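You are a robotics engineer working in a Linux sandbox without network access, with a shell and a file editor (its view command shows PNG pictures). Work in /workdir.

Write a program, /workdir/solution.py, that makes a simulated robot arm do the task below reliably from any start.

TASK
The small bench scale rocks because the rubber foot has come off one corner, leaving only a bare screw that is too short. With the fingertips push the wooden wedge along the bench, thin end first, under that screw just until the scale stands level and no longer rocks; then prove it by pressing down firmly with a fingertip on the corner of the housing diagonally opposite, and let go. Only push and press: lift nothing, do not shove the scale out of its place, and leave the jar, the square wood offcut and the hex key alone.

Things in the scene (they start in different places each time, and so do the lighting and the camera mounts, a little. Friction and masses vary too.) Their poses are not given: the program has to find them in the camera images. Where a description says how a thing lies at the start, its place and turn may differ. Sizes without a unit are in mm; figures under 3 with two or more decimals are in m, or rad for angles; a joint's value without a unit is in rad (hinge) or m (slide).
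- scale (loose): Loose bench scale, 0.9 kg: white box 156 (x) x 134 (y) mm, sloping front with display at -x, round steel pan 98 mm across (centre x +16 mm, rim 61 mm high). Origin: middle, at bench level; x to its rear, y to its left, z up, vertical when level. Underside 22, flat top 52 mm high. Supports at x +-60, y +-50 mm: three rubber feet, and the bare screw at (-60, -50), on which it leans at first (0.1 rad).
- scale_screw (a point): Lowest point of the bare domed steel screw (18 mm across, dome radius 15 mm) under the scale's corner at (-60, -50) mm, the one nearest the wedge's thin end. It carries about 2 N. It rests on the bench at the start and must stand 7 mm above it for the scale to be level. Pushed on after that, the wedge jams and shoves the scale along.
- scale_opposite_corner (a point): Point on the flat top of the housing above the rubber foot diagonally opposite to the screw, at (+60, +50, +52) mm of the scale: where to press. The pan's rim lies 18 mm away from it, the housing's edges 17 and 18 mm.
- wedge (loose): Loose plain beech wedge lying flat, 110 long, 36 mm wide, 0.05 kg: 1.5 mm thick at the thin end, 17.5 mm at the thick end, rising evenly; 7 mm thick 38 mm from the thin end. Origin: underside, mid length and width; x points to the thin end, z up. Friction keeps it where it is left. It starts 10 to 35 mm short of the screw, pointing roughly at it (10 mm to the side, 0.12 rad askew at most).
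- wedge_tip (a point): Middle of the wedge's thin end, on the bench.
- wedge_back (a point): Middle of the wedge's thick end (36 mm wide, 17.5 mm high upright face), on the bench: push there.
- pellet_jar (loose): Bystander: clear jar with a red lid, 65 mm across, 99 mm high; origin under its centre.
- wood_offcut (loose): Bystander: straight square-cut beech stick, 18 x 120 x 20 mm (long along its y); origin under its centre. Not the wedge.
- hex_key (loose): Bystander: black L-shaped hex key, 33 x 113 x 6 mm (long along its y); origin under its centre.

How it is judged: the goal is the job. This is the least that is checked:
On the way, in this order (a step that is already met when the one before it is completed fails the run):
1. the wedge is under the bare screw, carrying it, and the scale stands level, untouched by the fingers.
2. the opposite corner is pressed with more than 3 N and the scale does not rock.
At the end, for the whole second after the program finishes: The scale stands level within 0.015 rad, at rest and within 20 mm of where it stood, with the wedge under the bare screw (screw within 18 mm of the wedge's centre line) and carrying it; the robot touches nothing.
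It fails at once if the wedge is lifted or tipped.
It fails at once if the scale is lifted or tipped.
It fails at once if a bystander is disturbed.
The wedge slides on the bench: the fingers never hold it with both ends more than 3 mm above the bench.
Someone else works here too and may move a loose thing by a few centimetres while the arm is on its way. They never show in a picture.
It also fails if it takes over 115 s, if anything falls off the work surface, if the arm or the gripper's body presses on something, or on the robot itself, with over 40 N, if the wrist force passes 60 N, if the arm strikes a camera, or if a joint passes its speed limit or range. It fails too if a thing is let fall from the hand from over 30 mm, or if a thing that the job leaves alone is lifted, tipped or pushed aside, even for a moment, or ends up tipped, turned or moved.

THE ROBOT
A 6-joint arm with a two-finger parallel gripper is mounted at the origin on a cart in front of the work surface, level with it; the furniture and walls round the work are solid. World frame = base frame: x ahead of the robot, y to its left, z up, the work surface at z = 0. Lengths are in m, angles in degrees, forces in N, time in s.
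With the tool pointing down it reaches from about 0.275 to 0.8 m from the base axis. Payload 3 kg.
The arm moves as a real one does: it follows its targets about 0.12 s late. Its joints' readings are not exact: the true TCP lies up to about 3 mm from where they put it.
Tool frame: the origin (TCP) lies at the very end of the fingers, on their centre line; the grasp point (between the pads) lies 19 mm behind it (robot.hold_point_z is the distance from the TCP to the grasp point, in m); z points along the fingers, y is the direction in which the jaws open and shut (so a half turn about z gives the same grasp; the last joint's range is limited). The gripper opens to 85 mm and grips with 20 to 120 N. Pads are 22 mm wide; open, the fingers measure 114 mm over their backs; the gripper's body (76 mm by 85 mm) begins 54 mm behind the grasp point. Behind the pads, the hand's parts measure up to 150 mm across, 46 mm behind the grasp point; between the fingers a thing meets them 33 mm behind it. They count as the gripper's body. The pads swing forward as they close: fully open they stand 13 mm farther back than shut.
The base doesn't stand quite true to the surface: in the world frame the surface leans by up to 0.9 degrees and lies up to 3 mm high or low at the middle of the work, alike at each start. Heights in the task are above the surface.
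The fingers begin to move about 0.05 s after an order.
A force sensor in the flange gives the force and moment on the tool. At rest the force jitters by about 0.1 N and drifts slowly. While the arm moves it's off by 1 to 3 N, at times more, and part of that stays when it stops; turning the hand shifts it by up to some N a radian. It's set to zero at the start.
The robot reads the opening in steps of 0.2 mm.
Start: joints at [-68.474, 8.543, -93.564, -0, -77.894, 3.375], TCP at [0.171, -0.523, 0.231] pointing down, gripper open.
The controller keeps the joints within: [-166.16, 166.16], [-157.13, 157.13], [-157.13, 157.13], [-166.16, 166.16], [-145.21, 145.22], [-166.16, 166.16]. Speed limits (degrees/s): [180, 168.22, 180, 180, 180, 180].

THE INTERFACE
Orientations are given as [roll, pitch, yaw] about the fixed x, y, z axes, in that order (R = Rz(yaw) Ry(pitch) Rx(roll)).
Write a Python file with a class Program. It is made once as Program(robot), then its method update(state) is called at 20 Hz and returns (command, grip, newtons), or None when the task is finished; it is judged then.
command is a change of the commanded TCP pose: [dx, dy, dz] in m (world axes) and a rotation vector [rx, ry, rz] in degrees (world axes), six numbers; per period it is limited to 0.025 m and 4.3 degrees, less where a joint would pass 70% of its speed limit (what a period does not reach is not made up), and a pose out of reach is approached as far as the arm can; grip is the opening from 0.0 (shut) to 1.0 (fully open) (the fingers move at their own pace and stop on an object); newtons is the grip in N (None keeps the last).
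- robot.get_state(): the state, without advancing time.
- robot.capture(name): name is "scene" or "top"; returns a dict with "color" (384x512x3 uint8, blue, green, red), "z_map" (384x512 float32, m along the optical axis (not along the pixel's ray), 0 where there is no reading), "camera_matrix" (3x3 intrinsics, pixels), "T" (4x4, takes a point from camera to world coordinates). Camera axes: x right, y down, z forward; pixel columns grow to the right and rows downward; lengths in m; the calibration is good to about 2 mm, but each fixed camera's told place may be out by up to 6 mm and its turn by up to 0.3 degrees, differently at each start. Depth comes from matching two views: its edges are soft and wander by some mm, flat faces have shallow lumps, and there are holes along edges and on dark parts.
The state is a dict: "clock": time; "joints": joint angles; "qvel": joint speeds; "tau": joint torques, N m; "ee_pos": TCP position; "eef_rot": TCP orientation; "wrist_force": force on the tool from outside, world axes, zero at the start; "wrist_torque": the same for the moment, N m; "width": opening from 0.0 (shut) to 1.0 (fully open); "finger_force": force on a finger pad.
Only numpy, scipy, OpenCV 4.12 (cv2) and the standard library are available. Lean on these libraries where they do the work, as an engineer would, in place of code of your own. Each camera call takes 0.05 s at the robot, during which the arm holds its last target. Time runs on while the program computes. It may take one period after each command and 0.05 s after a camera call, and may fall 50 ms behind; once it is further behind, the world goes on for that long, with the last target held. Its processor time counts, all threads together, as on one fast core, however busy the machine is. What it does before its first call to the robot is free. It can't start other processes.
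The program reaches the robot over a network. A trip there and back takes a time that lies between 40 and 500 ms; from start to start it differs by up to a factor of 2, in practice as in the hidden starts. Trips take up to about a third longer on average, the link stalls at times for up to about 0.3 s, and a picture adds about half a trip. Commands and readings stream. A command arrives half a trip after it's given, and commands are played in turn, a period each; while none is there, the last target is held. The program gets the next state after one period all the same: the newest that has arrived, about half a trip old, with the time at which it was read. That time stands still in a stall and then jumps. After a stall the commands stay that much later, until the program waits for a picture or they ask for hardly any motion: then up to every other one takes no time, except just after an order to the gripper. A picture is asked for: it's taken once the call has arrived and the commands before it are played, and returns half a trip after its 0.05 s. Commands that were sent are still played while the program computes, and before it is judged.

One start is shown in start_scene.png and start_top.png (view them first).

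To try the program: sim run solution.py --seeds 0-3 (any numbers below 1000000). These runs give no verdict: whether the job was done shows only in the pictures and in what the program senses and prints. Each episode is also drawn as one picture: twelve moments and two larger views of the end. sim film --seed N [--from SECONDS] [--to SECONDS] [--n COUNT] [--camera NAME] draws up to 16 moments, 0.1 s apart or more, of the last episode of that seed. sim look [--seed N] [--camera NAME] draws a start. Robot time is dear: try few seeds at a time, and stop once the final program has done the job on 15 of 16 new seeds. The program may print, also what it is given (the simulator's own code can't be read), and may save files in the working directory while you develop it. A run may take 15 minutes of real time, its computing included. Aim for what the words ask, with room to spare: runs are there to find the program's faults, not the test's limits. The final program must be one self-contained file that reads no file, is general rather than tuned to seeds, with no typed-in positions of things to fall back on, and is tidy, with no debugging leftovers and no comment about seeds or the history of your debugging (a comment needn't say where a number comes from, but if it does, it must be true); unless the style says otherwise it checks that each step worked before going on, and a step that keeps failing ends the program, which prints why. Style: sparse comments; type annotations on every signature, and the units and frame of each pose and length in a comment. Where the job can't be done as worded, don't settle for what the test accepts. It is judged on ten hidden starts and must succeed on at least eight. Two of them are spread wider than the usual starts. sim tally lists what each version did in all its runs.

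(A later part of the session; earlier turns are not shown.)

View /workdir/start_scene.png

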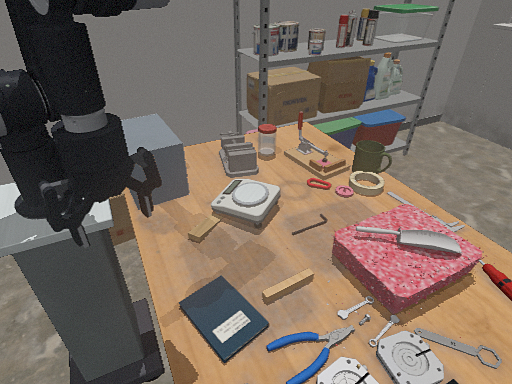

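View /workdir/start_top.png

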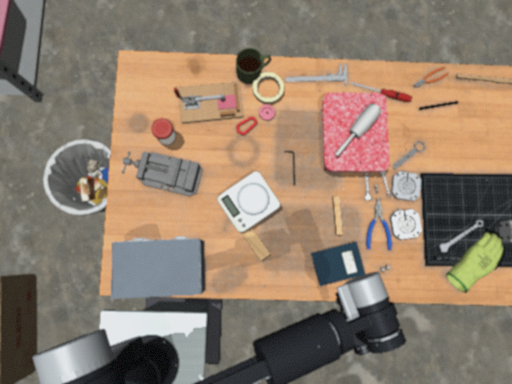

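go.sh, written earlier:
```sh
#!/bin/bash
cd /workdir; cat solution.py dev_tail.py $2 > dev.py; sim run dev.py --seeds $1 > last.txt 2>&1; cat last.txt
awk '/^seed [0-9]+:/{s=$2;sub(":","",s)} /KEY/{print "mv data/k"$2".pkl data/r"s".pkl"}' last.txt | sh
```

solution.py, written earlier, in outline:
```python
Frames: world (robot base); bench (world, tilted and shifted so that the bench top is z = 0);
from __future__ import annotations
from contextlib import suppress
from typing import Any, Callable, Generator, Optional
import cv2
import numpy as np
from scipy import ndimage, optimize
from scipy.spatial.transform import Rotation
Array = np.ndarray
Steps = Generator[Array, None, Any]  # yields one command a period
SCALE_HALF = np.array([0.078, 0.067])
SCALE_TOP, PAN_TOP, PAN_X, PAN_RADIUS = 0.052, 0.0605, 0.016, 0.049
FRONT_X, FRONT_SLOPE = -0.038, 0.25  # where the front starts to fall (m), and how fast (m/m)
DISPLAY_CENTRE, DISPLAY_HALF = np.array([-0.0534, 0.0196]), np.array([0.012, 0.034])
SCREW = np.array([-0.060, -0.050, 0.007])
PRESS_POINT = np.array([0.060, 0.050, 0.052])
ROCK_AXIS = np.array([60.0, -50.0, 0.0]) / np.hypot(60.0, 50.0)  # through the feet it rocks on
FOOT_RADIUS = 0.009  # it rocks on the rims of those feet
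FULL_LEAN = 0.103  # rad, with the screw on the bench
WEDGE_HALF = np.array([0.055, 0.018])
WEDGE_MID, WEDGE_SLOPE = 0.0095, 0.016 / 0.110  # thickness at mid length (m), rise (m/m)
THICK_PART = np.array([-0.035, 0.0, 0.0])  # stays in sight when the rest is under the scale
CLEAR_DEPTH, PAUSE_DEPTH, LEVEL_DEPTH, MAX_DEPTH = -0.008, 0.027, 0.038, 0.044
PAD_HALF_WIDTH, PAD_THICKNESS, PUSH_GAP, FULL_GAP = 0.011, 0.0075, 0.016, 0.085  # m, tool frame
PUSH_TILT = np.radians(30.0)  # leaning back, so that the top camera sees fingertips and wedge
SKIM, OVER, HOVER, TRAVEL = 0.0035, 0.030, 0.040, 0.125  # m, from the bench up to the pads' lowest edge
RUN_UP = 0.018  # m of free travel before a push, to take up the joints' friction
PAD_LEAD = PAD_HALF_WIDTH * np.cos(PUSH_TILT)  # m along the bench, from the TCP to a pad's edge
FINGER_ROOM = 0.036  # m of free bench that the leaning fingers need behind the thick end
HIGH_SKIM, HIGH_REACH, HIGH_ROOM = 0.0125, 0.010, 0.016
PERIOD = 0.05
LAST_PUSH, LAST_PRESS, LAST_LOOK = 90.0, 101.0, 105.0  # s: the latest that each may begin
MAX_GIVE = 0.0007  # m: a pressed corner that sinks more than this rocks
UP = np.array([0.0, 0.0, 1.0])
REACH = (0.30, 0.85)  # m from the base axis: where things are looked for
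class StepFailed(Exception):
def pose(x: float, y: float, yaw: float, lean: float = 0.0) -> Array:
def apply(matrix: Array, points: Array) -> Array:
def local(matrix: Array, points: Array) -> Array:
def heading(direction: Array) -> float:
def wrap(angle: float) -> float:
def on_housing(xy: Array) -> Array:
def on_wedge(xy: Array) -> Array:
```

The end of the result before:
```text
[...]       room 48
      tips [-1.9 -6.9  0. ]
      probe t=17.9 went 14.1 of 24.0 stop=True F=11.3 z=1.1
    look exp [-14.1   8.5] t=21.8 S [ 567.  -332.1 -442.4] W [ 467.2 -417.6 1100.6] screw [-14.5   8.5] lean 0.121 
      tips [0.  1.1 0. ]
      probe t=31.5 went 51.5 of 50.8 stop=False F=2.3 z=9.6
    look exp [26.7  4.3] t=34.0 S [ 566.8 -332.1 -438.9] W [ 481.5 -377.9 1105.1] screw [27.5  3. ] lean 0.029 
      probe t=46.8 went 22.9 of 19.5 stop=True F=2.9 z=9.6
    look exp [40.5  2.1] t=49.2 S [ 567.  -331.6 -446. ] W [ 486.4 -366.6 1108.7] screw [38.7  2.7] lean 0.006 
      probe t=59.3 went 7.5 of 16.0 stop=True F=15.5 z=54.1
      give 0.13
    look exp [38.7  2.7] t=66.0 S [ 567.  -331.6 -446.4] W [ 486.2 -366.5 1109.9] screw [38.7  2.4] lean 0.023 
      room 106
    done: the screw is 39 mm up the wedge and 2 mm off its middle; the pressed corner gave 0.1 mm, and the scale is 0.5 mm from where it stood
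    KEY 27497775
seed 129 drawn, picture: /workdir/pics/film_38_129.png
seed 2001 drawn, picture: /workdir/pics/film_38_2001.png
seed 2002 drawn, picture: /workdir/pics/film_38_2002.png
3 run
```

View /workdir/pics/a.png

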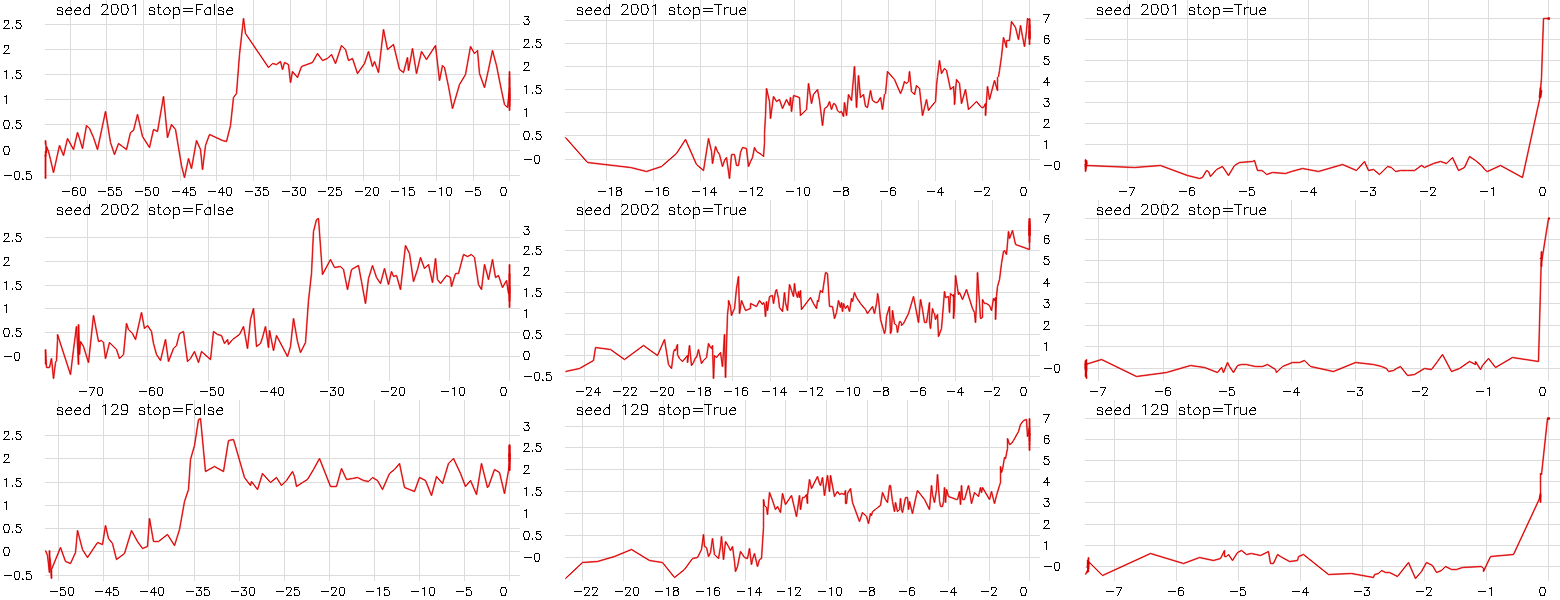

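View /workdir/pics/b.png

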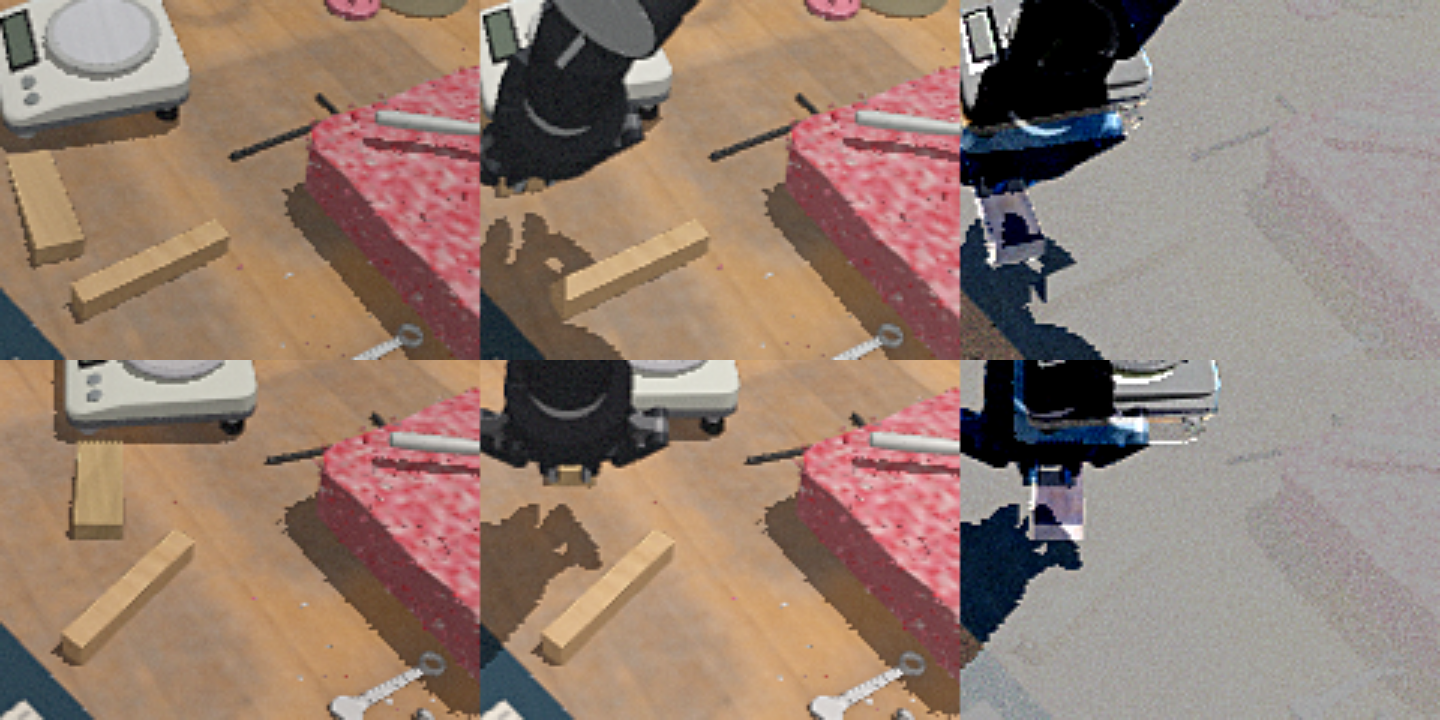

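```bash
cd /workdir; sim run solution.py --seeds 3000-3007 | tee f1.txt
```

```text
seed 3000: ran (71.58 s, 5.12 s of it while the program computed)
  peaks (forces smoothed over 0.04 s; joint_speed as a share of its limit): {'wrist_N': 15.47, 'joint_speed': 0.26}
  printed:
    done: the screw is 41 mm up the wedge and 0 mm off its middle; the pressed corner gave 0.1 mm, and the scale is 0.7 mm from where it stood
seed 3001: ran (71.48 s, 5.19 s of it while the program computed)
  peaks (forces smoothed over 0.04 s; joint_speed as a share of its limit): {'wrist_N': 15.97, 'joint_speed': 0.22}
  printed:
    done: the screw is 40 mm up the wedge and 0 mm off its middle; the pressed corner gave 0.1 mm, and the scale is 0.8 mm from where it stood
seed 3002: ran (65.93 s, 5.08 s of it while the program computed)
  peaks (forces smoothed over 0.04 s; joint_speed as a share of its limit): {'wrist_N': 14.28, 'joint_speed': 0.2}
  printed:
    done: the screw is 39 mm up the wedge and 1 mm off its middle; the pressed corner gave 0.1 mm, and the scale is 0.3 mm from where it stood
seed 3003: ran (69.88 s, 5.17 s of it while the program computed)
  peaks (forces smoothed over 0.04 s; joint_speed as a share of its limit): {'wrist_N': 10.37, 'joint_speed': 0.28}
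  printed:
    done: the screw is 40 mm up the wedge and 0 mm off its middle; the pressed corner gave 0.0 mm, and the scale is 0.5 mm from where it stood
seed 3004: ran (73.87 s, 4.93 s of it while the program computed)
  peaks (forces smoothed over 0.04 s; joint_speed as a share of its limit): {'wrist_N': 17.81, 'joint_speed': 0.27}
  printed:
    done: the screw is 40 mm up the wedge and 1 mm off its middle; the pressed corner gave 0.1 mm, and the scale is 0.6 mm from where it stood
seed 3005: stopped at 28.97 s: the arm or the gripper's body pressed on something with over 40 N (gripper body on tub_b_c3) (28.97 s, 2.63 s of it while the program computed)
  peaks (forces smoothed over 0.04 s; joint_speed as a share of its limit): {'wrist_N': 40.42, 'joint_speed': 0.26}
seed 3006: ran (81.64 s, 5.65 s of it while the program computed)
  peaks (forces smoothed over 0.04 s; joint_speed as a share of its limit): {'wrist_N': 18.94, 'joint_speed': 0.25}
  printed:
    done: the screw is 38 mm up the wedge and 1 mm off its middle; the pressed corner gave 0.2 mm, and the scale is 1.0 mm from where it stood
seed 3007: ran (69.64 s, 5.0 s of it while the program computed)
  peaks (forces smoothed over 0.04 s; joint_speed as a share of its limit): {'wrist_N': 17.34, 'joint_speed': 0.29}
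  printed:
    done: the screw is 40 mm up the wedge and 6 mm off its middle; the pressed corner gave 0.2 mm, and the scale is 0.7 mm from where it stood
seed 3000 drawn, picture: /workdir/pics/film_46_3000.png
seed 3001 drawn, picture: /workdir/pics/film_46_3001.png
seed 3002 drawn, picture: /workdir/pics/film_46_3002.png
seed 3003 drawn, picture: /workdir/pics/film_46_3003.png
seed 3004 drawn, picture: /workdir/pics/film_46_3004.png
seed 3005 drawn, picture: /workdir/pics/film_46_3005.png
seed 3006 drawn, picture: /workdir/pics/film_46_3006.png
seed 3007 drawn, picture: /workdir/pics/film_46_3007.png
8 run
```

View /workdir/pics/film_46_3005.png

```bash
cd /workdir; cat > hS.py <<'E'
Dev=Program
class Program(Dev):
    def level_and_prove(s):
        raise StepFailed('harness')
        yield
E
./go.sh 3005 hS.py
```

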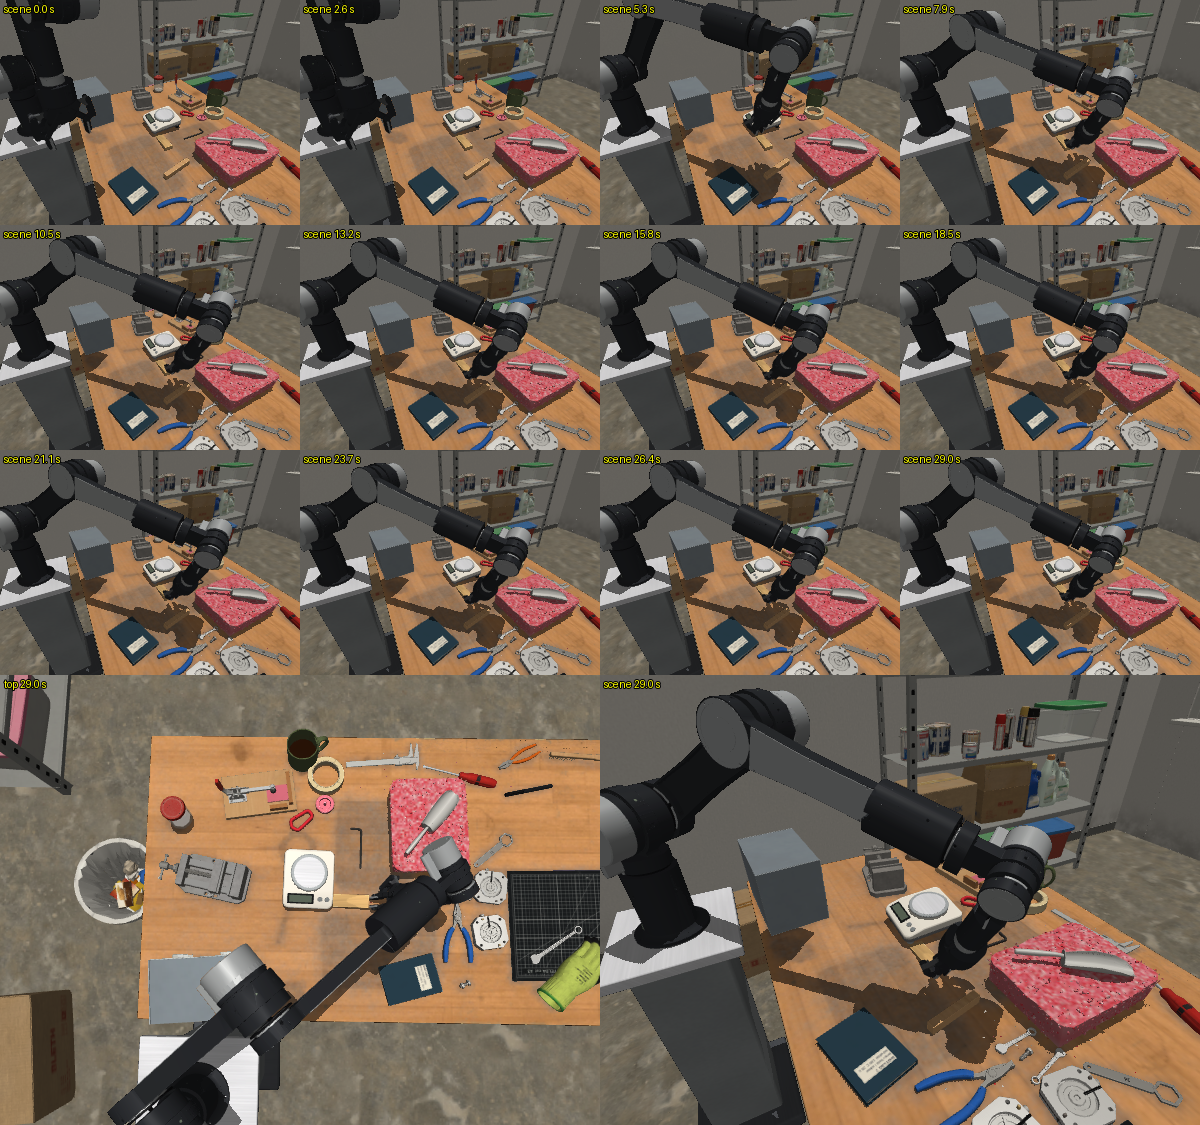

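```text
seed 3005: ran (24.52 s, 2.66 s of it while the program computed)
  peaks (forces smoothed over 0.04 s; joint_speed as a share of its limit): {'wrist_N': 14.1, 'joint_speed': 0.26}
  printed:
    survey t=2.3 S [ 574.7 -288.2  -31.2] W [ 519.4 -401.8 1525.8] screw [-9.8  9.3] lean 0.103 
    look exp [-9.8  9.3] t=8.5 S [ 574.8 -288.1  -30.5] W [ 519.9 -404.2 1529.4] screw [-12.3   9.5] lean 0.113 
      room 85
      tips [ 3.7 -7.2  0. ]
      probe t=17.2 went 7.4 of 24.0 stop=True F=13.8 z=7.6
    look exp [-12.3   9.5] t=20.9 S [ 574.8 -288.1  -30.7] W [ 519.7 -404.3 1533. ] screw [-12.4   9. ] lean 0.112 
      tips [-0. -1.  0.]
    stopped: harness
    KEY 38526482
seed 3005 drawn, picture: /workdir/pics/film_47_3005.png
1 run
```

```bash
cd /workdir; cat > t12.py <<'E'
import pickle
from solution import *
np.set_printoptions(precision=1,suppress=True,linewidth=220)
R=pickle.load(open('data/r3005.pkl','rb'));g=lambda k:[c for n,c in R['shots'] if n==k]
a,b=View(g('top')[:2]),View(g('scene')[:1]);c=View(g('top')[-2:],a);r=[]
for v,sl in ((a,np.s_[70:230,280:440]),(c,np.s_[70:230,280:440]),(b,np.s_[160:320,280:440])):
    h=cv2.applyColorMap(np.clip(v.cloud[...,2]/.15*255+10,0,255).astype(np.uint8),cv2.COLORMAP_TURBO)
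    r.append(np.vstack([v.color[sl].astype(np.uint8),h[sl]]))
cv2.imwrite('pics/a.png',cv2.resize(np.hstack(r),None,fx=3.5,fy=3.5,interpolation=cv2.INTER_CUBIC))
P=a.cloud.reshape(-1,3);P=P[(P[:,2]>.04)&(P[:,0]>.55)&(P[:,0]<.87)&(P[:,1]<-.47)&(P[:,1]>-.8)];print(P.min(0)*1e3,P.max(0)*1e3)
print(R['traces'][0][1][-40::2].T*[[1e3],[1]])
for st,t,_ in R['log'][60::12]: print(round(st['clock'],1),t[:3,3]*1e3,st['wrist_force'],st['wrist_torque'].round(2).tolist())
E
python3 t12.py; sim film --seed 3005 --from 22 --to 29 --n 6 --camera top
```

View /workdir/pics/a.png

```text
[ 589.3 -724.6   40.1] [ 851.3 -512.6   89.9]
[[-9.9 -9.7 -9.5 -9.3 -9.1 -8.9 -8.5 -8.4 -8.2 -8.1 -8.  -7.9 -7.8 -7.8 -7.7 -7.7 -7.7 -7.6 -7.6 -7.6]
 [ 1.3  1.7  1.9  1.8  1.6  1.9  1.5  1.2  1.8  3.6  4.6  7.9  9.7 10.8 12.7 13.9 15.5 15.7 15.5 15.6]]
6.1 [ 517.5 -485.5  119. ] [1.4 0.5 1.9] [-0.32, 0.05, -0.02]
6.8 [ 519.9 -491.3   45.8] [1.4 0.6 1.5] [-0.35, 0.07, -0.03]
10.7 [ 519.9 -491.3   45.8] [0.1 0.7 1.7] [-0.35, 0.12, 0.02]
11.3 [ 517.1 -487.    44.2] [1.2 0.8 0.6] [-0.34, 0.05, -0.01]
11.9 [ 516.5 -487.    17.7] [1.  0.6 1.6] [-0.35, 0.08, -0.03]
12.5 [ 516.5 -487.    15. ] [1.2 0.4 2.1] [-0.32, 0.08, -0.02]
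13.1 [ 516.6 -487.2   14.5] [0.9 0.7 1.7] [-0.32, 0.07, -0.0]
13.8 [ 516.5 -487.    12.5] [0.9 0.  1.5] [-0.33, 0.08, -0.03]
14.4 [ 516.4 -486.9   11.6] [1.1 0.4 2.4] [-0.31, 0.06, -0.01]
15.0 [ 516.4 -487.    10. ] [1.  0.4 1.5] [-0.33, 0.06, -0.03]
15.6 [ 516.5 -487.     8.6] [0.9 0.4 1. ] [-0.33, 0.07, -0.02]
16.2 [ 516.4 -486.9    7.9] [ 1.6 -0.7  8. ] [0.08, -0.02, -0.07]
16.8 [ 516.4 -486.9    7.7] [ 2.  -1.8 15.6] [0.53, -0.11, -0.11]
17.3 [ 516.4 -486.9    5.5] [ 2.  -1.6 15.5] [0.56, -0.12, -0.11]
17.9 [ 516.4 -486.9    5.5] [ 2.4 -1.2 15.9] [0.54, -0.12, -0.11]
18.5 [ 516.1 -486.6    7. ] [1.2 0.9 1.6] [-0.34, 0.07, -0.02]
19.1 [ 516.3 -486.1   33.4] [1.8 0.7 1.4] [-0.33, 0.05, -0.02]
22.3 [ 516.8 -487.7   36.1] [1.3 0.4 0.8] [-0.33, 0.04, -0.01]
picture: /workdir/pics/part_2_3005.png
```

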